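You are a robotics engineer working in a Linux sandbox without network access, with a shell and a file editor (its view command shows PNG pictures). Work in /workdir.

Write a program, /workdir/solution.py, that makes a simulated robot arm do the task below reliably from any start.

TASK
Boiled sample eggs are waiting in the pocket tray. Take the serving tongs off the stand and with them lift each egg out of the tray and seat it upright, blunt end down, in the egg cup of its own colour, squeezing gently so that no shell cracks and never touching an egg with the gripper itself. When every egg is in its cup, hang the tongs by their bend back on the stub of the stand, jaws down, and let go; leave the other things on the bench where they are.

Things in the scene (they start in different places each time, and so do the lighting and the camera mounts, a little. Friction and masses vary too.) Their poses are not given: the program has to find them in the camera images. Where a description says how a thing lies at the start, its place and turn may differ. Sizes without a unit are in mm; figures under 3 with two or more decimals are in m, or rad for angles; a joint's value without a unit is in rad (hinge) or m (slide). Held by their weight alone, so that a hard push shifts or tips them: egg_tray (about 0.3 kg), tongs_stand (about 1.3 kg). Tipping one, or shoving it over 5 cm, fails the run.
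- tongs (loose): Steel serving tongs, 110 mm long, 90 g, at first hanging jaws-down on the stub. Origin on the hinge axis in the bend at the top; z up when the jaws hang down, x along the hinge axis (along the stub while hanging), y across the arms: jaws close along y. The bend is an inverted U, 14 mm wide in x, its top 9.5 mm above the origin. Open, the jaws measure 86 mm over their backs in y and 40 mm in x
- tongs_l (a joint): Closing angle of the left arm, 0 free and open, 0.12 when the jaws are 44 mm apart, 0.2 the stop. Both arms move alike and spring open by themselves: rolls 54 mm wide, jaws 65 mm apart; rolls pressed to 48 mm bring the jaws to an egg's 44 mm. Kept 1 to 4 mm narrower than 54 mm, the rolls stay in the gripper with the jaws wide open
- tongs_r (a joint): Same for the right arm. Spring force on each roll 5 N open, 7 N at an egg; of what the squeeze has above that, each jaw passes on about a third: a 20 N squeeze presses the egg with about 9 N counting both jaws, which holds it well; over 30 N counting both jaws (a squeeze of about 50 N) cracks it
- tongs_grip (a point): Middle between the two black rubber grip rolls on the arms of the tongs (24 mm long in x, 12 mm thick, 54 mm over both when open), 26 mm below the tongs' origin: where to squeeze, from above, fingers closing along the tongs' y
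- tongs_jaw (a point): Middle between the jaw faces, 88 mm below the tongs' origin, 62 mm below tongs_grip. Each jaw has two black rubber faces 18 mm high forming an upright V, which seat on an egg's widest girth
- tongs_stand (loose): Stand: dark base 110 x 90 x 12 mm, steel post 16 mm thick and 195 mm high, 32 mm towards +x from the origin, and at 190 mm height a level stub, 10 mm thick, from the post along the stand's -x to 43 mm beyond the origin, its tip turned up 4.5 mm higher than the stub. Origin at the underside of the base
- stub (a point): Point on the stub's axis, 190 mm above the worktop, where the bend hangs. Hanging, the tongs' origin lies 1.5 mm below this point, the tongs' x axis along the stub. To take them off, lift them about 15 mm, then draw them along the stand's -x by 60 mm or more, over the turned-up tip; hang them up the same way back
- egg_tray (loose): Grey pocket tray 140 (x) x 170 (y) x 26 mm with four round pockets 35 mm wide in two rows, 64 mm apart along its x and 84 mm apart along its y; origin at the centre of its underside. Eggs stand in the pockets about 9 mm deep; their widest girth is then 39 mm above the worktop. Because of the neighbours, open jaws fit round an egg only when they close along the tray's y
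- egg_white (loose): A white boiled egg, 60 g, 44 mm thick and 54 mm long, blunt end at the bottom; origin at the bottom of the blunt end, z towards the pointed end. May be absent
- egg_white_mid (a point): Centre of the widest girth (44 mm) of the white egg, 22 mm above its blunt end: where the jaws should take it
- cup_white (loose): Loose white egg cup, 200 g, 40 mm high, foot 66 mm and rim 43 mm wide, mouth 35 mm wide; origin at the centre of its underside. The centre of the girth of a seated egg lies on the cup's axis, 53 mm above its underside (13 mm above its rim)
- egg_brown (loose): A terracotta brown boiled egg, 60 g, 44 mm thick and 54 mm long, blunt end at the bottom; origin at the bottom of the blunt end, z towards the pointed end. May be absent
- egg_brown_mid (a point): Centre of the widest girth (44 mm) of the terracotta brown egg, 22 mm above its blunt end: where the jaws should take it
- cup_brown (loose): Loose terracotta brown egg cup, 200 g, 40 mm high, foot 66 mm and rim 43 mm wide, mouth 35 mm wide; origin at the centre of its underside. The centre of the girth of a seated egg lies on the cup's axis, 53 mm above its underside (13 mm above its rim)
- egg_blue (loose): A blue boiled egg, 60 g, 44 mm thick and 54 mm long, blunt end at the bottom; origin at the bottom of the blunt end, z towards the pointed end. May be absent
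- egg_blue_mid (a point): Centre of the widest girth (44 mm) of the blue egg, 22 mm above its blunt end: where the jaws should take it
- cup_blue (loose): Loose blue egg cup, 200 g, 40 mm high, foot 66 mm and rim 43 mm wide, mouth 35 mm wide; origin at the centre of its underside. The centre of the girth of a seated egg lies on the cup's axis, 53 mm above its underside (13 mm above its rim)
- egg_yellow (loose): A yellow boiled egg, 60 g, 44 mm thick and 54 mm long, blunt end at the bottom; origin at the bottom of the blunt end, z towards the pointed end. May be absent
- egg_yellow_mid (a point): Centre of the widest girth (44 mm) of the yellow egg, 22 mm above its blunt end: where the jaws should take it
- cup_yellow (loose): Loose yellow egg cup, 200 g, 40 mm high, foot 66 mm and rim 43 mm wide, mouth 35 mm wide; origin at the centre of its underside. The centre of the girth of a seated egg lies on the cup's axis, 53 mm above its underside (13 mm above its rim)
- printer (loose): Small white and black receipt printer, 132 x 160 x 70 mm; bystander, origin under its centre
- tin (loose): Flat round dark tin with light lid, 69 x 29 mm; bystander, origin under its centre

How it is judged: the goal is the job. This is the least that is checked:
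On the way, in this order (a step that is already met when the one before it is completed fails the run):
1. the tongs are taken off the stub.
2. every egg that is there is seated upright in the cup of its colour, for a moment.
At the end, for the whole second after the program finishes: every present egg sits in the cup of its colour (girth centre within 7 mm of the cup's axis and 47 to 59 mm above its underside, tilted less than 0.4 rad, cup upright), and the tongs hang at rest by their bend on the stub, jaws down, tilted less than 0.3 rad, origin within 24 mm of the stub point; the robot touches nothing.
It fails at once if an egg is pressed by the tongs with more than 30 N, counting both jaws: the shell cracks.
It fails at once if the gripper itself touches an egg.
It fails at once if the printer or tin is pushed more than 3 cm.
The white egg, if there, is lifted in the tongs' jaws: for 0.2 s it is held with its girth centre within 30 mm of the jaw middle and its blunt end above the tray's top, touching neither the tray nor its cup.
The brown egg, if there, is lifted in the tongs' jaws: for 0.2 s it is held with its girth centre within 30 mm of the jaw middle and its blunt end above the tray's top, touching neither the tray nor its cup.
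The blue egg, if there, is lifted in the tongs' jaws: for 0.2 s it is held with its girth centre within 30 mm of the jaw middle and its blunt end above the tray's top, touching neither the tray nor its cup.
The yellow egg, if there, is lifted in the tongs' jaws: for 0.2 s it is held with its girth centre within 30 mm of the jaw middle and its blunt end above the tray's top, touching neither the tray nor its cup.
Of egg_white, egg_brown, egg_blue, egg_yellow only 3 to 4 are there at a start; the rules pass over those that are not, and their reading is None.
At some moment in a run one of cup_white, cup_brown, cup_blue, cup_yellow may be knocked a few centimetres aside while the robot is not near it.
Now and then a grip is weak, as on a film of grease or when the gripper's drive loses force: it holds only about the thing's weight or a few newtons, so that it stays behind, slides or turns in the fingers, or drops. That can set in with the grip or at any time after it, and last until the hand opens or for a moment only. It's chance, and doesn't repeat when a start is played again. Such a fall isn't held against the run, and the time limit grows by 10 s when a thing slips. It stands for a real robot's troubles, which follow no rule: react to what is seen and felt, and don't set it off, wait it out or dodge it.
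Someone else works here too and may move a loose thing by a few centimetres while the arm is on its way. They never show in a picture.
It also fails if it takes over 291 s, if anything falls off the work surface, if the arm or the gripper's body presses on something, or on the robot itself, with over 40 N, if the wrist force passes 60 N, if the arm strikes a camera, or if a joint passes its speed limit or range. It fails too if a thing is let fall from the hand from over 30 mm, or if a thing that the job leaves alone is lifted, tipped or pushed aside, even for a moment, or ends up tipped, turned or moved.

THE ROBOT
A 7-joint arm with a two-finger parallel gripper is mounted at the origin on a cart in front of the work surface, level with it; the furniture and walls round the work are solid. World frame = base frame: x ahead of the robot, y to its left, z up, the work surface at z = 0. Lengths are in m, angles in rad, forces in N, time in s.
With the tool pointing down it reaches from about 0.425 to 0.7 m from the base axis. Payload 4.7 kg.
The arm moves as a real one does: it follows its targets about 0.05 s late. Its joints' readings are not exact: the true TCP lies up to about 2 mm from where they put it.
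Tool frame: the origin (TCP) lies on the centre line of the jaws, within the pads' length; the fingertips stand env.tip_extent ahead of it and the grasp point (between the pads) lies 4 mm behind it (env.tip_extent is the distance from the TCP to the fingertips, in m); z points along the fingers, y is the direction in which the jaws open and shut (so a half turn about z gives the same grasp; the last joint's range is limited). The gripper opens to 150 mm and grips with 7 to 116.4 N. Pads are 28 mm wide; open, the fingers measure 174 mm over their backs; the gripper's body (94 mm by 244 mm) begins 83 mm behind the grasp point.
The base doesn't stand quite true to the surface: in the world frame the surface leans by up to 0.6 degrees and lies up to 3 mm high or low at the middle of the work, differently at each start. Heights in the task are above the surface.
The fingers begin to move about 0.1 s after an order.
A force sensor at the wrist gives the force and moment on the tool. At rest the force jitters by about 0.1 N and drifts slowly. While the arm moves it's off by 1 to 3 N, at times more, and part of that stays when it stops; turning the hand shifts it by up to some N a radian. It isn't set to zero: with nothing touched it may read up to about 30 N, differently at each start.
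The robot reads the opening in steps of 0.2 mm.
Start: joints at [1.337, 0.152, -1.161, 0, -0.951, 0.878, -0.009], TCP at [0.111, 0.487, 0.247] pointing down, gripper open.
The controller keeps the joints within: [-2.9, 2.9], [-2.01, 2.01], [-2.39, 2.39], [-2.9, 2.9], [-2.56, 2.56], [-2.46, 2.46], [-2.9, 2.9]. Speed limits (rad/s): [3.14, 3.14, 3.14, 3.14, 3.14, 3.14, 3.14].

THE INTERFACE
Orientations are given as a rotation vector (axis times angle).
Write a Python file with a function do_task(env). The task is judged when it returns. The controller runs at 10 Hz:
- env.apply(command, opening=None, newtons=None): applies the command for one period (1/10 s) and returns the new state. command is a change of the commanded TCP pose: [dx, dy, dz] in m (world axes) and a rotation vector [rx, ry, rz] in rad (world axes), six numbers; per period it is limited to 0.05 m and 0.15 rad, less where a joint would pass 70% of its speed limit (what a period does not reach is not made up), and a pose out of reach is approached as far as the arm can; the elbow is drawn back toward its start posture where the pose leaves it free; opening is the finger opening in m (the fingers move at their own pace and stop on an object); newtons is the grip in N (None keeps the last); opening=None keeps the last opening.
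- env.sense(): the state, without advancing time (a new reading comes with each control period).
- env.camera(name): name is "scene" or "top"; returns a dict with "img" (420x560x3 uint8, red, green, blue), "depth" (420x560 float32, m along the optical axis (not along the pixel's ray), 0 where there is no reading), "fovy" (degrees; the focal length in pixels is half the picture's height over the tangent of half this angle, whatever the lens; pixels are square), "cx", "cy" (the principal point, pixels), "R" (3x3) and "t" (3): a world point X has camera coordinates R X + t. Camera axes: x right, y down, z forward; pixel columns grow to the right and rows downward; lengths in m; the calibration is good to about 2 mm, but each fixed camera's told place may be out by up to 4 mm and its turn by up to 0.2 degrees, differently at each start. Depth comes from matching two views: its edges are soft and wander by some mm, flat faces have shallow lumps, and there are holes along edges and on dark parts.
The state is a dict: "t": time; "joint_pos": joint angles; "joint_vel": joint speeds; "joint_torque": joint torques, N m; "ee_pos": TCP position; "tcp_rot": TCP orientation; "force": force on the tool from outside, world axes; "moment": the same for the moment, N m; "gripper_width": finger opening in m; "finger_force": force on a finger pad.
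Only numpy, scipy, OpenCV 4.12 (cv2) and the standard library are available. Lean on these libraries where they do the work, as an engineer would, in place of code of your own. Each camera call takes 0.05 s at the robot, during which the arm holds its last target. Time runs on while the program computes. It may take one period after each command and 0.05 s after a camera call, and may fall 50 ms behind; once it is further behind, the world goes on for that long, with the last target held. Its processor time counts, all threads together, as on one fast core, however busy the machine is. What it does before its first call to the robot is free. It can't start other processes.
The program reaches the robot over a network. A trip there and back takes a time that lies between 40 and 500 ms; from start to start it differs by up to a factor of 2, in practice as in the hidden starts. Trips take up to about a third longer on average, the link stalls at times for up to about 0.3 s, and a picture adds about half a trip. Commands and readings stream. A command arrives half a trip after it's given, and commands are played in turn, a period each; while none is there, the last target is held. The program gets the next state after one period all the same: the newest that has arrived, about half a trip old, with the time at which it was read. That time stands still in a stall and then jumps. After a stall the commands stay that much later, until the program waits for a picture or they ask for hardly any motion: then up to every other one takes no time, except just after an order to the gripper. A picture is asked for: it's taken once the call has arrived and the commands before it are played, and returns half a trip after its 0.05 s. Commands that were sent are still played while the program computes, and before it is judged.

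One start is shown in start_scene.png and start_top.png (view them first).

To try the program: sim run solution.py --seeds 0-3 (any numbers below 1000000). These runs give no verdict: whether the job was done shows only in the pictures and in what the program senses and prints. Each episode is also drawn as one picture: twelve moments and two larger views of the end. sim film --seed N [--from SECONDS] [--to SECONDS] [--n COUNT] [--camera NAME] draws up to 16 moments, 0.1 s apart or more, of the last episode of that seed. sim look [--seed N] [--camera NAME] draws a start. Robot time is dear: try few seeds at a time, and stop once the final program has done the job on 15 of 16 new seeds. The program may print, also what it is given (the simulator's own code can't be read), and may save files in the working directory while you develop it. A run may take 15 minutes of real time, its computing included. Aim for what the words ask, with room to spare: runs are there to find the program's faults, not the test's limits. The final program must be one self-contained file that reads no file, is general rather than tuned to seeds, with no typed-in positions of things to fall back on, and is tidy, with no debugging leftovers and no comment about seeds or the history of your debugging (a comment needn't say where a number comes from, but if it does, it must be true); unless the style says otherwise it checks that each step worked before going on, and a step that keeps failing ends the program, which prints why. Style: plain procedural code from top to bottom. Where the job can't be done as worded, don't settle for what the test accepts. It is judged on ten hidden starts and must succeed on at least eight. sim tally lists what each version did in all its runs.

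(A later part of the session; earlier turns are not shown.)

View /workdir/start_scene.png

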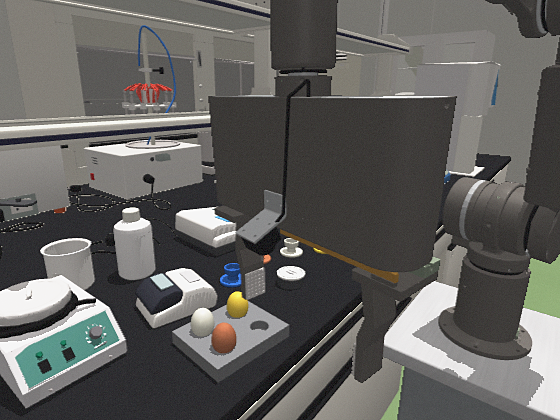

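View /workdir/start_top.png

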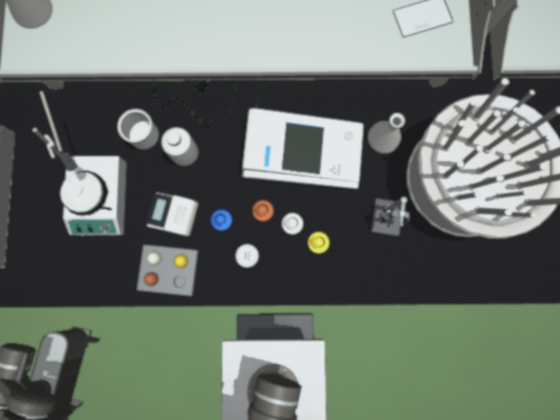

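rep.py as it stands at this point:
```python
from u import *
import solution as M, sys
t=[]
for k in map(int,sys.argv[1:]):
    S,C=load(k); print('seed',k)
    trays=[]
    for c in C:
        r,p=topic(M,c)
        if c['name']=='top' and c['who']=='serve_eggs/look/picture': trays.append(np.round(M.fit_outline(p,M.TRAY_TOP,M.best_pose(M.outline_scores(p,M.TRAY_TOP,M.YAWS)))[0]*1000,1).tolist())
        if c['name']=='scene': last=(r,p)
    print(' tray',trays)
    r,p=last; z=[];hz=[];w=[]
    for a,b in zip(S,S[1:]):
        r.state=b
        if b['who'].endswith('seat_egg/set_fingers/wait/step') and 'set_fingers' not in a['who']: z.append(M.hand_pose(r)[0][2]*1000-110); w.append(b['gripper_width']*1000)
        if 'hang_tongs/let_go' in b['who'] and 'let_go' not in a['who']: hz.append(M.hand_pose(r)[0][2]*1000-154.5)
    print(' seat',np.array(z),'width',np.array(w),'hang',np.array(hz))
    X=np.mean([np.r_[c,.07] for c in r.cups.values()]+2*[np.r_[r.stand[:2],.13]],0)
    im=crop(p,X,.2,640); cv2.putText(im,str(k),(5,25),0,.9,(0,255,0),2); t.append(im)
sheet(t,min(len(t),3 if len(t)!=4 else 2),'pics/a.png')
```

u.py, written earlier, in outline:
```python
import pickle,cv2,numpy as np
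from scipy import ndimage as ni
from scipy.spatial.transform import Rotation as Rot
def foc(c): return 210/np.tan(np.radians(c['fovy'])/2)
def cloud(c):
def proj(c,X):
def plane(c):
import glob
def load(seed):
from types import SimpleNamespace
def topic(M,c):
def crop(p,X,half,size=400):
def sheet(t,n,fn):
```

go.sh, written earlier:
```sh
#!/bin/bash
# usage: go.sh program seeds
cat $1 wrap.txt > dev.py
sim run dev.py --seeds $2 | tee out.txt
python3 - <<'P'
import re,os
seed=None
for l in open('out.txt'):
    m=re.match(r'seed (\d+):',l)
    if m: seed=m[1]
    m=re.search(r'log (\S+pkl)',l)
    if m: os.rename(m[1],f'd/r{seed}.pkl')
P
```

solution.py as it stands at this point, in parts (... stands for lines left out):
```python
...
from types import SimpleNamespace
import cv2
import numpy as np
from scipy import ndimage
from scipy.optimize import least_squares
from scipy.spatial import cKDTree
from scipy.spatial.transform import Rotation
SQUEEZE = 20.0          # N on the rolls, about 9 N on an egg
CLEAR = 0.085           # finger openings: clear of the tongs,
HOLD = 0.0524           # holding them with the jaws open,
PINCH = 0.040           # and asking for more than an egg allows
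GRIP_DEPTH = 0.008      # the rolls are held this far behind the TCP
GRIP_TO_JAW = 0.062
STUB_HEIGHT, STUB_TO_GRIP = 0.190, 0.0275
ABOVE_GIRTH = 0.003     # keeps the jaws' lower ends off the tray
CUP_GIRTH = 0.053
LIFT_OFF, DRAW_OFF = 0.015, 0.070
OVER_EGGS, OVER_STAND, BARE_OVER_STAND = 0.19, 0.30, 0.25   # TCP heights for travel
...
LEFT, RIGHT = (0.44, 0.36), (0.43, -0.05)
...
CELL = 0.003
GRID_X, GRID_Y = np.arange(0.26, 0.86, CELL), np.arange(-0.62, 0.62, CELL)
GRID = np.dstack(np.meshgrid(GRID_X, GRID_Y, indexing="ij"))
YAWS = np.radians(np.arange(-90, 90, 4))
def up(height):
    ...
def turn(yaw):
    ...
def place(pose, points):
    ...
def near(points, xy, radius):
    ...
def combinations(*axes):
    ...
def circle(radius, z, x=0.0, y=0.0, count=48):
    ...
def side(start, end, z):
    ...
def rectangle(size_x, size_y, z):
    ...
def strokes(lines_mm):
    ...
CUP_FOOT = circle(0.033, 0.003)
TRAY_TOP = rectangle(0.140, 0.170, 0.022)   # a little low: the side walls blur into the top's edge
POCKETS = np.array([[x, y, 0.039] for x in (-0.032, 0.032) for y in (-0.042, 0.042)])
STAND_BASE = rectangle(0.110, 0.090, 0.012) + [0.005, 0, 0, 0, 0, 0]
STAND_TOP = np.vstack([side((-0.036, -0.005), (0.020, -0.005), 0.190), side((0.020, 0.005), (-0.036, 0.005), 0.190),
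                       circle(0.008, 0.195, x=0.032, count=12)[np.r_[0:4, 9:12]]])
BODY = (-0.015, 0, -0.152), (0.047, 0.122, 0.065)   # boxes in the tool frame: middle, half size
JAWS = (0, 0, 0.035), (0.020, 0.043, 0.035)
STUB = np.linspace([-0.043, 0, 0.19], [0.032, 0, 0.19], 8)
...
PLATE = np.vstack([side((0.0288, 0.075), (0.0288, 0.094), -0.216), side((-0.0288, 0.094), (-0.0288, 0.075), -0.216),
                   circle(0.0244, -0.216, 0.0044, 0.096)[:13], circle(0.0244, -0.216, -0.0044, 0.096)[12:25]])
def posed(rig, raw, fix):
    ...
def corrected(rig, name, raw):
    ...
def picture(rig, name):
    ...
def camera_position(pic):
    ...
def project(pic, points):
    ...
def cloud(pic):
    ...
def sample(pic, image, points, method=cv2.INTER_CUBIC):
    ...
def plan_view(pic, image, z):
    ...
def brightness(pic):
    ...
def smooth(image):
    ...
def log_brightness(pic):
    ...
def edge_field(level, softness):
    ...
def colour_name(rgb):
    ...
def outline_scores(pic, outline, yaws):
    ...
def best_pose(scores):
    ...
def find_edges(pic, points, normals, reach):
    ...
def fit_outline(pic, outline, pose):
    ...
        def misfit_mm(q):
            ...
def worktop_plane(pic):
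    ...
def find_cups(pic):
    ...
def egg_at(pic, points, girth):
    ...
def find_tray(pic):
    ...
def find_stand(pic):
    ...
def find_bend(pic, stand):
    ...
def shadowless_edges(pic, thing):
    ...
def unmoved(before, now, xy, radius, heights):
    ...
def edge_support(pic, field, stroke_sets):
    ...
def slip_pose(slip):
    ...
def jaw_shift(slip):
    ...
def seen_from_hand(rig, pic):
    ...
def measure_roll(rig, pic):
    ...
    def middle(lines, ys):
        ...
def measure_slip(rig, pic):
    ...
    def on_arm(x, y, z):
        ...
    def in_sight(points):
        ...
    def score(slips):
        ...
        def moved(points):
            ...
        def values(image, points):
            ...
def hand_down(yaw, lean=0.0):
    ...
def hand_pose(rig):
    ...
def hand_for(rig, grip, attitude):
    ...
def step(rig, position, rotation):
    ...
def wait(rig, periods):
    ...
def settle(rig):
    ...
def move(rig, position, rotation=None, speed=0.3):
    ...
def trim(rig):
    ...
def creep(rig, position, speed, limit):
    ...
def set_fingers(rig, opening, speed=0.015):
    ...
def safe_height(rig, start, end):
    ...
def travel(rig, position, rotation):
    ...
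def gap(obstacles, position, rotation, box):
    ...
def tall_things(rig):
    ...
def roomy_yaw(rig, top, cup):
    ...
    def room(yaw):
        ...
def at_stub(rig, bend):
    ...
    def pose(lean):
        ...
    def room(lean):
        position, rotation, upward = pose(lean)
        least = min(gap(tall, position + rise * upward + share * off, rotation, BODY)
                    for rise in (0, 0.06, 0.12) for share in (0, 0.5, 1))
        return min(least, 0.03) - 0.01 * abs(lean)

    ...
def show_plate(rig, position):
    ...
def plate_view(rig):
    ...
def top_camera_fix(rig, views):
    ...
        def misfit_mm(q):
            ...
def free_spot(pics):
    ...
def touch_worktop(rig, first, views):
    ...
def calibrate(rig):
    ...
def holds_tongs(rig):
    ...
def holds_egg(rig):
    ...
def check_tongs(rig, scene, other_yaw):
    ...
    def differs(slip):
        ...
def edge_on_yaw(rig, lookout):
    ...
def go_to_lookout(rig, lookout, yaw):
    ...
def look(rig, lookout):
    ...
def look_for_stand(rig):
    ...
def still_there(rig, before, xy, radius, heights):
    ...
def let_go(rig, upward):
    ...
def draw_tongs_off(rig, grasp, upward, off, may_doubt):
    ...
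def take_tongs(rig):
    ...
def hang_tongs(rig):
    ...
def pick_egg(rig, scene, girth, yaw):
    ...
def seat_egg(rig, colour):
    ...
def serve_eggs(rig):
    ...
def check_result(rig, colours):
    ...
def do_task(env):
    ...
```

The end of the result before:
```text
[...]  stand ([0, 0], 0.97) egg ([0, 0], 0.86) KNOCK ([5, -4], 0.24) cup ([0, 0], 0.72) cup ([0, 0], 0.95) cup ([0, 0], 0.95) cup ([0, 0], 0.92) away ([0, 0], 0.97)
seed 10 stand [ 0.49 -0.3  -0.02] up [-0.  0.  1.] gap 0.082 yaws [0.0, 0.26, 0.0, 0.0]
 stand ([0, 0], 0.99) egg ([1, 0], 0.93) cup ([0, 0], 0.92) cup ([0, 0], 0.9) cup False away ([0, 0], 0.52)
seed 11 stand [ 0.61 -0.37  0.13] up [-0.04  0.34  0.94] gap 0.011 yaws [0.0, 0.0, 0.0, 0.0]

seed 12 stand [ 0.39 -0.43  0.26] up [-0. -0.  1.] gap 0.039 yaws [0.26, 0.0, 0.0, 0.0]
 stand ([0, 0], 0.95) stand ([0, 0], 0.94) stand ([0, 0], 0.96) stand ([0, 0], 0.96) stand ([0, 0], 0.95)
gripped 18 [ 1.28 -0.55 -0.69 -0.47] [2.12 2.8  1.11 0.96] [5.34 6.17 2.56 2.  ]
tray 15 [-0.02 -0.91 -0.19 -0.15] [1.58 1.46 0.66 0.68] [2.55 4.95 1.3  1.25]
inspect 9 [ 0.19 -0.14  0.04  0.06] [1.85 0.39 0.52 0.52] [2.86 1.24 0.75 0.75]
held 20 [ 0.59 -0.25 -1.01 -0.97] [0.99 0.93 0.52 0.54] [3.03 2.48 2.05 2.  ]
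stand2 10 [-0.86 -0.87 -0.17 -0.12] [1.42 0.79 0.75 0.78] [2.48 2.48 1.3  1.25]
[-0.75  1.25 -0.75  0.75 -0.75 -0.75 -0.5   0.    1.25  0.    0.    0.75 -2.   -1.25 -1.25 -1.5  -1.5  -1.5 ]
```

```bash
cd /workdir; sed -i 's/return min(least, 0.03) - 0.01 \* abs(lean)/return min(least, 0.022) - 0.01 * abs(lean)/' solution.py
python3 - <<'E'
s=open('rep.py').read()
s=s.replace("    r,p=last;","    print(' roll',sorted({round(float(c['rig']['slip'][3]),3) for c in C}),'lean',[round(float(np.degrees(np.arccos(-Rot.from_rotvec(b['tcp_rot']).as_matrix()[2,2])))) for a,b in zip(S,S[1:]) if 'let_go' in b['who'] and 'let_go' not in a['who']])\n    r,p=last\n    if r.stand is None: continue\n    z=0;")
open('rep.py','w').write(s)
E
./go.sh solution.py 8,11,12,13; python3 rep.py 8 11 12 13
```

View /workdir/pics/a.png

```text
seed 8: ran (194.72 s, 13.39 s of it while the program computed)
  peaks (forces smoothed over 0.04 s; joint_speed as a share of its limit): {'wrist_N': 16.4, 'joint_speed': 0.37}; upsets: ['cup_white was moved 16 mm at 10.6 s', 'cup_yellow knocked at 17.9 s']
  printed:
    log /workdir/d/run_1799222808075522
    Done: the blue, brown, white, yellow eggs are in their cups and the tongs hang on the stub.
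seed 11: ran (183.21 s, 12.34 s of it while the program computed)
  peaks (forces smoothed over 0.04 s; joint_speed as a share of its limit): {'wrist_N': 16.84, 'joint_speed': 0.34}; upsets: ['cup_blue knocked at 21.8 s']
  printed:
    log /workdir/d/run_1799222808070469
    Done: the blue, brown, white, yellow eggs are in their cups and the tongs hang on the stub.
seed 12: ran (197.92 s, 13.57 s of it while the program computed)
  peaks (forces smoothed over 0.04 s; joint_speed as a share of its limit): {'wrist_N': 18.78, 'joint_speed': 0.44}; upsets: ['cup_brown knocked at 14.2 s']
  printed:
    log /workdir/d/run_1799222808070064
    The thing at [0.591 0.216] may have been moved: looking again.
    Done: the blue, brown, white, yellow eggs are in their cups and the tongs hang on the stub.
seed 13: ran (217.93 s, 13.71 s of it while the program computed)
  peaks (forces smoothed over 0.04 s; joint_speed as a share of its limit): {'wrist_N': 16.13, 'joint_speed': 0.39}; upsets: ['cup_white was moved 32 mm at 8.7 s', 'cup_white knocked at 45.4 s']
  printed:
    log /workdir/d/run_1799222808278236
    The tongs have slipped: their jaws are off by [ 6.  0. -1.] mm.
    Hanging the tongs up to take a fresh grip.
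    Done: the blue, brown, white eggs are in their cups and the tongs hang on the stub.
seed 8 drawn, picture: /workdir/pics/film_32_8.png
seed 11 drawn, picture: /workdir/pics/film_32_11.png
seed 12 drawn, picture: /workdir/pics/film_32_12.png
seed 13 drawn, picture: /workdir/pics/film_32_13.png
4 run
seed 8
 tray [[399.3, 288.6, 516.1], [397.5, 291.6, 541.1], [393.0, 293.7, 548.0], [391.5, 295.9, 529.4]]
 roll [0.0, 0.061] lean [17]
 seat [-0.69 -1.17 -0.85 -0.67] width [47.28 47.28 47.28 47.28] hang [-1.82]
seed 11
 tray [[458.9, 205.2, -338.7], [456.5, 207.4, -321.7], [455.1, 208.3, -339.7], [455.0, 208.3, -338.4]]
 roll [-0.029, 0.0] lean [22]
 seat [-1.61 -2.76 -0.85 -1.81] width [47.28 47.28 47.28 47.28] hang [-2.02]
seed 12
 tray [[382.3, 388.0, 337.8], [382.2, 388.7, 330.5], [382.5, 389.5, 329.5], [382.4, 390.1, 335.3]]
 roll [0.0, 0.043] lean [2]
 seat [-0.94 -0.47  1.    1.29] width [47.12 47.12 46.97 47.12] hang [-3.22]
seed 13
 tray [[530.4, 312.4, -514.7], [530.5, 313.4, -516.6], [530.9, 314.6, -503.9], [530.9, 314.6, -503.9]]
 roll [0.0, 0.014, 0.046] lean [4, 1]
 seat [-1.18  0.6   0.45] width [47.28 47.28 47.28] hang [-1.39 -2.28]
```

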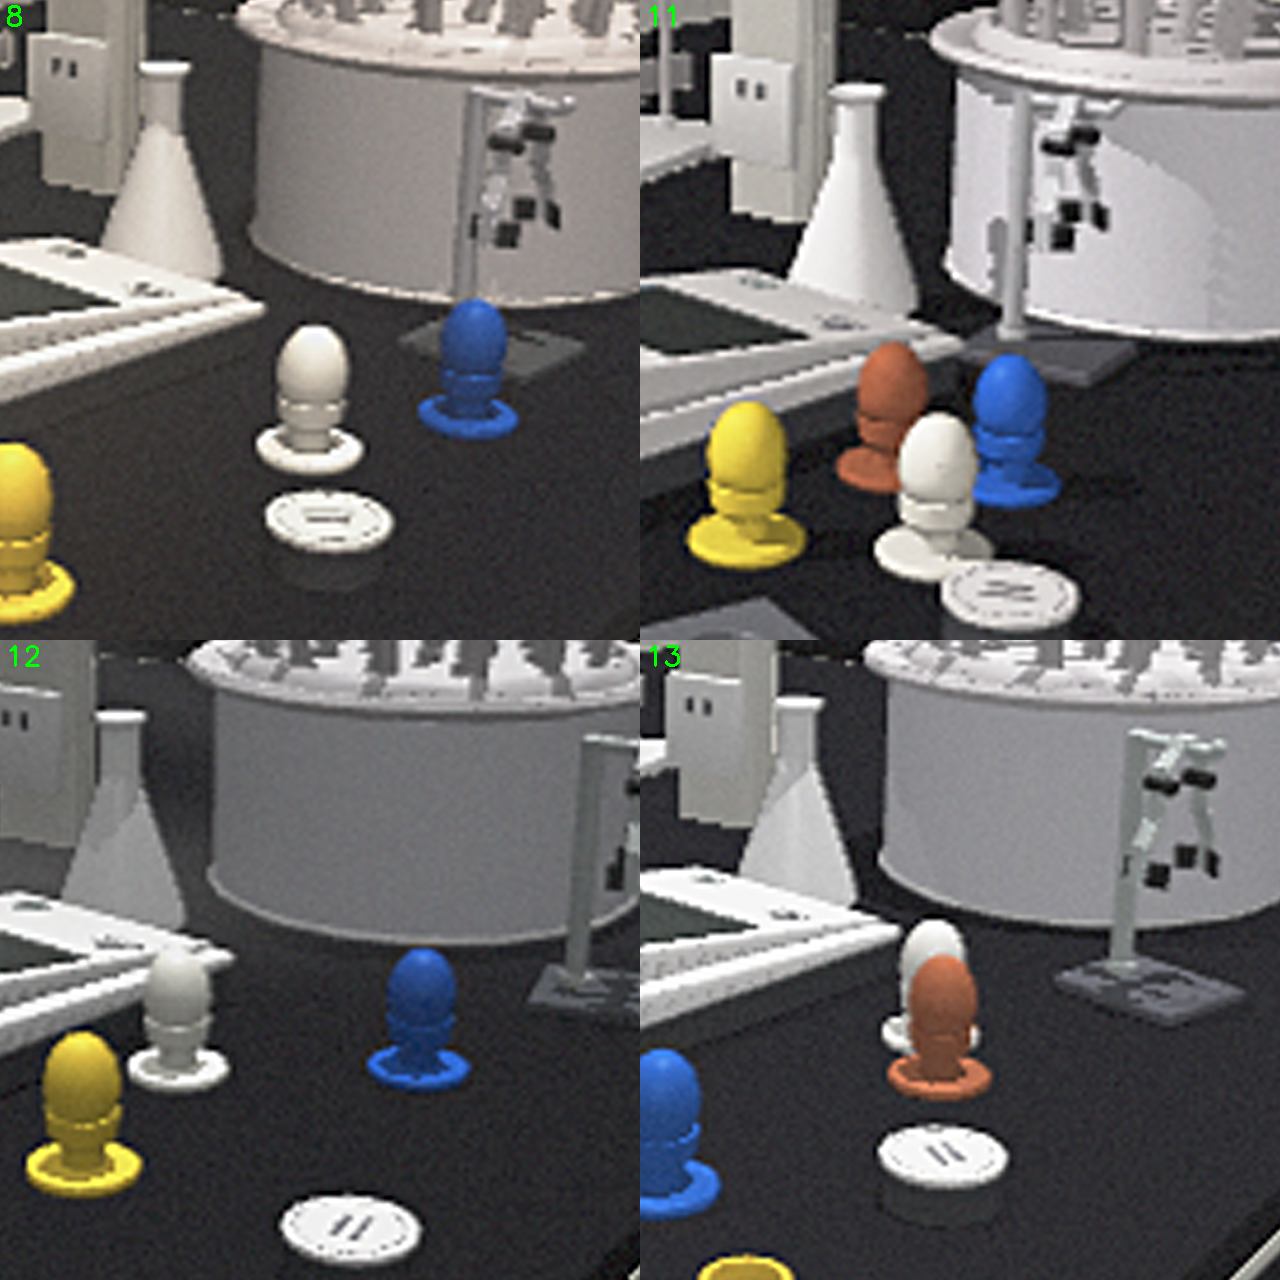

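```bash
cd /workdir; cat > v2.py <<'E'
from u import *
import solution as M
t=[]
for k in (13,8,12):
  S,C=load(k)
  for c in C:
    if c['name']=='scene' and c['rig']['has_tongs'] and ('look/' in c['who'] or c['who'].endswith('take_tongs/picture')):
        r,p=topic(M,c)
        if 'look/' in c['who']: s=M.measure_slip(r,p); print(k,'%.0f'%c['state']['t'],c['who'],s*[1000,1000,100,100],M.jaw_shift(s)*1000,r.slip*[1000,1000,100,100])
        if k==13: im=crop(p,r.position-[0,0,.015],.07); cv2.putText(im,'%.0f'%c['state']['t'],(5,20),0,.6,(0,255,0)); t.append(im)
sheet(t,5,'pics/a.png')
S,C=load(8); d={}
for a,b in zip(S,S[1:]): w='/'.join(b['who'].split('/')[:3]); d[w]=d.get(w,0)+b['t']-a['t']
for w in d: print(w,round(d[w],1))
E
python3 v2.py
```

View /workdir/pics/a.png

```text
13 52 serve_eggs/look/picture [ 0.   0.  -2.5  4. ] [-1.55 -2.48 -0.07] [0.   0.   0.   4.64]
13 66 serve_eggs/seat_egg/look/picture [ 0.   -1.25  2.5   2.  ] [ 1.55 -1.24 -1.28] [0.   0.   0.   4.64]
13 81 serve_eggs/look/picture [-1.  -1.5  4.   0. ] [ 1.48  0.   -1.55] [0.   0.   0.   4.64]
13 95 serve_eggs/seat_egg/look/picture [ 0.  -0.5  0.   4. ] [ 0.   -2.48 -0.55] [0.   0.   0.   4.64]
13 109 serve_eggs/look/picture [ 0.  -2.  10.5 -6. ] [ 6.49  3.71 -2.45] [0.   0.   0.   4.64]
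13 112 serve_eggs/look/check_tongs/picture [4. 0. 3. 6.] [ 5.86 -3.72 -0.14] [0.   0.   0.   4.64]
13 115 serve_eggs/hang_tongs/look_for_stand/look/picture [ 0.  0.  4. -2.] [ 2.48  1.24 -0.06] [ 1.5 -1.   7.   0. ]
13 166 serve_eggs/look/picture [-1.  -1.5  1.5 -2. ] [-0.07  1.24 -1.52] [0.   0.   0.   1.43]
13 179 serve_eggs/seat_egg/look/picture [ 0.   -0.75  0.    2.  ] [ 0.   -1.24 -0.76] [0.   0.   0.   1.43]
13 193 hang_tongs/look_for_stand/look/picture [ 0.   0.5 -1.   2. ] [-0.62 -1.24  0.48] [0.   0.   0.   1.43]
8 50 serve_eggs/look/picture [ 0.  -1.5  2.5 -2. ] [ 1.55  1.24 -1.53] [0.   0.   0.   6.07]
8 53 serve_eggs/look/check_tongs/picture [ 2.   -1.25  2.5   0.  ] [ 3.55  0.   -1.27] [0.   0.   0.   6.07]
8 65 serve_eggs/seat_egg/look/picture [ 0. -2.  4. -4.] [ 2.48  2.48 -2.1 ] [0.   0.   0.   6.07]
8 68 serve_eggs/seat_egg/look/check_tongs/picture [ 1.   -0.75  4.    0.  ] [ 3.48  0.   -0.8 ] [0.   0.   0.   6.07]
8 85 serve_eggs/look/picture [ 0.   -0.75 -2.5   2.  ] [-1.55 -1.24 -0.78] [0.   0.   0.   6.07]
8 98 serve_eggs/seat_egg/look/picture [ 0.  -0.5 -5.5  4. ] [-3.41 -2.48 -0.64] [0.   0.   0.   6.07]
8 113 serve_eggs/look/picture [-1. -2.  4. -4.] [ 1.48  2.48 -2.1 ] [0.   0.   0.   6.07]
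8 115 serve_eggs/look/check_tongs/picture [ 4.  -0.5  3.   2. ] [ 5.86 -1.24 -0.54] [0.   0.   0.   6.07]
8 128 serve_eggs/seat_egg/look/picture [ 0.  -0.5 -1.5  4. ] [-0.93 -2.48 -0.56] [0.   0.   0.   6.07]
8 142 serve_eggs/look/picture [-1.  -1.5  1.5 -2. ] [-0.07  1.24 -1.52] [0.   0.   0.   6.07]
8 155 serve_eggs/seat_egg/look/picture [ 0.  -1.5 -1.5  0. ] [-0.93  0.   -1.51] [0.   0.   0.   6.07]
8 169 hang_tongs/look_for_stand/look/picture [-1.   -0.75  1.    2.  ] [-0.38 -1.24 -0.77] [0.   0.   0.   6.07]
12 52 serve_eggs/look/picture [-3.   -1.25 -1.5   4.  ] [-3.93 -2.48 -1.31] [0.   0.   0.   4.29]
12 66 serve_eggs/seat_egg/look/picture [-3.   -0.75  4.    0.  ] [-0.52  0.   -0.8 ] [0.   0.   0.   4.29]
12 82 serve_eggs/look/picture [-5.  -1.5  1.5  4. ] [-4.07 -2.48 -1.56] [0.   0.   0.   4.29]
12 95 serve_eggs/seat_egg/look/picture [-3.  -0.5  1.   4. ] [-2.38 -2.48 -0.55] [0.   0.   0.   4.29]
12 110 serve_eggs/look/picture [-4.   -1.25  1.    2.  ] [-3.38 -1.24 -1.27] [0.   0.   0.   4.29]
12 123 serve_eggs/seat_egg/look/picture [-3.   -0.75  3.    0.  ] [-1.14  0.   -0.78] [0.   0.   0.   4.29]
12 137 serve_eggs/look/picture [-4.   -1.25 -1.    4.  ] [-4.62 -2.48 -1.3 ] [0.   0.   0.   4.29]
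12 150 serve_eggs/seat_egg/look/picture [-3.   -0.75  1.    4.  ] [-2.38 -2.48 -0.8 ] [0.   0.   0.   4.29]
12 158 serve_eggs/seat_egg/look/picture [-3.  -0.5  0.   4. ] [-3.   -2.48 -0.55] [0.   0.   0.   4.29]
12 172 hang_tongs/look_for_stand/look/picture [-5.   0.   5.5  4. ] [-1.59 -2.48 -0.14] [0.   0.   0.   4.29]
calibrate/show_plate/move 2.0
calibrate/trim/settle 1.3
calibrate/trim/move 0.5
calibrate/plate_view/settle 0.3
calibrate/plate_view/wait 0.3
calibrate/touch_worktop/show_plate 4.1
calibrate/touch_worktop/plate_view 1.8
calibrate/touch_worktop/move 2.9
calibrate/touch_worktop/creep 4.9
take_tongs/look_for_stand/look 3.4
take_tongs/travel/move 5.8
take_tongs/trim/settle 0.6
take_tongs/trim/move 0.1
take_tongs/move/step 2.2
take_tongs/creep/settle 0.3
take_tongs/creep/step 1.7
take_tongs/creep/move 0.1
take_tongs/draw_tongs_off/set_fingers 2.5
take_tongs/draw_tongs_off/creep 5.9
take_tongs/go_to_lookout/travel 4.8
take_tongs/go_to_lookout/settle 0.5
serve_eggs/look/go_to_lookout 10.8
serve_eggs/look/check_tongs 6.2
serve_eggs/pick_egg/travel 14.1
serve_eggs/pick_egg/trim 3.2
serve_eggs/pick_egg/creep 11.3
serve_eggs/pick_egg/set_fingers 6.0
serve_eggs/pick_egg/move 5.1
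serve_eggs/pick_egg/settle 1.5
serve_eggs/seat_egg/look 12.4
serve_eggs/seat_egg/travel 18.9
serve_eggs/seat_egg/trim 2.8
serve_eggs/seat_egg/creep 17.3
serve_eggs/seat_egg/set_fingers 6.0
serve_eggs/seat_egg/move 4.0
hang_tongs/look_for_stand/look 2.8
hang_tongs/travel/move 6.5
hang_tongs/move/step 2.2
hang_tongs/trim/settle 0.6
hang_tongs/trim/move 0.1
hang_tongs/creep/settle 0.9
hang_tongs/creep/step 4.3
hang_tongs/creep/move 0.3
hang_tongs/creep/wait 0.1
hang_tongs/let_go/set_fingers 2.7
hang_tongs/let_go/move 1.4
check_result/look_for_stand/look 4.2
```

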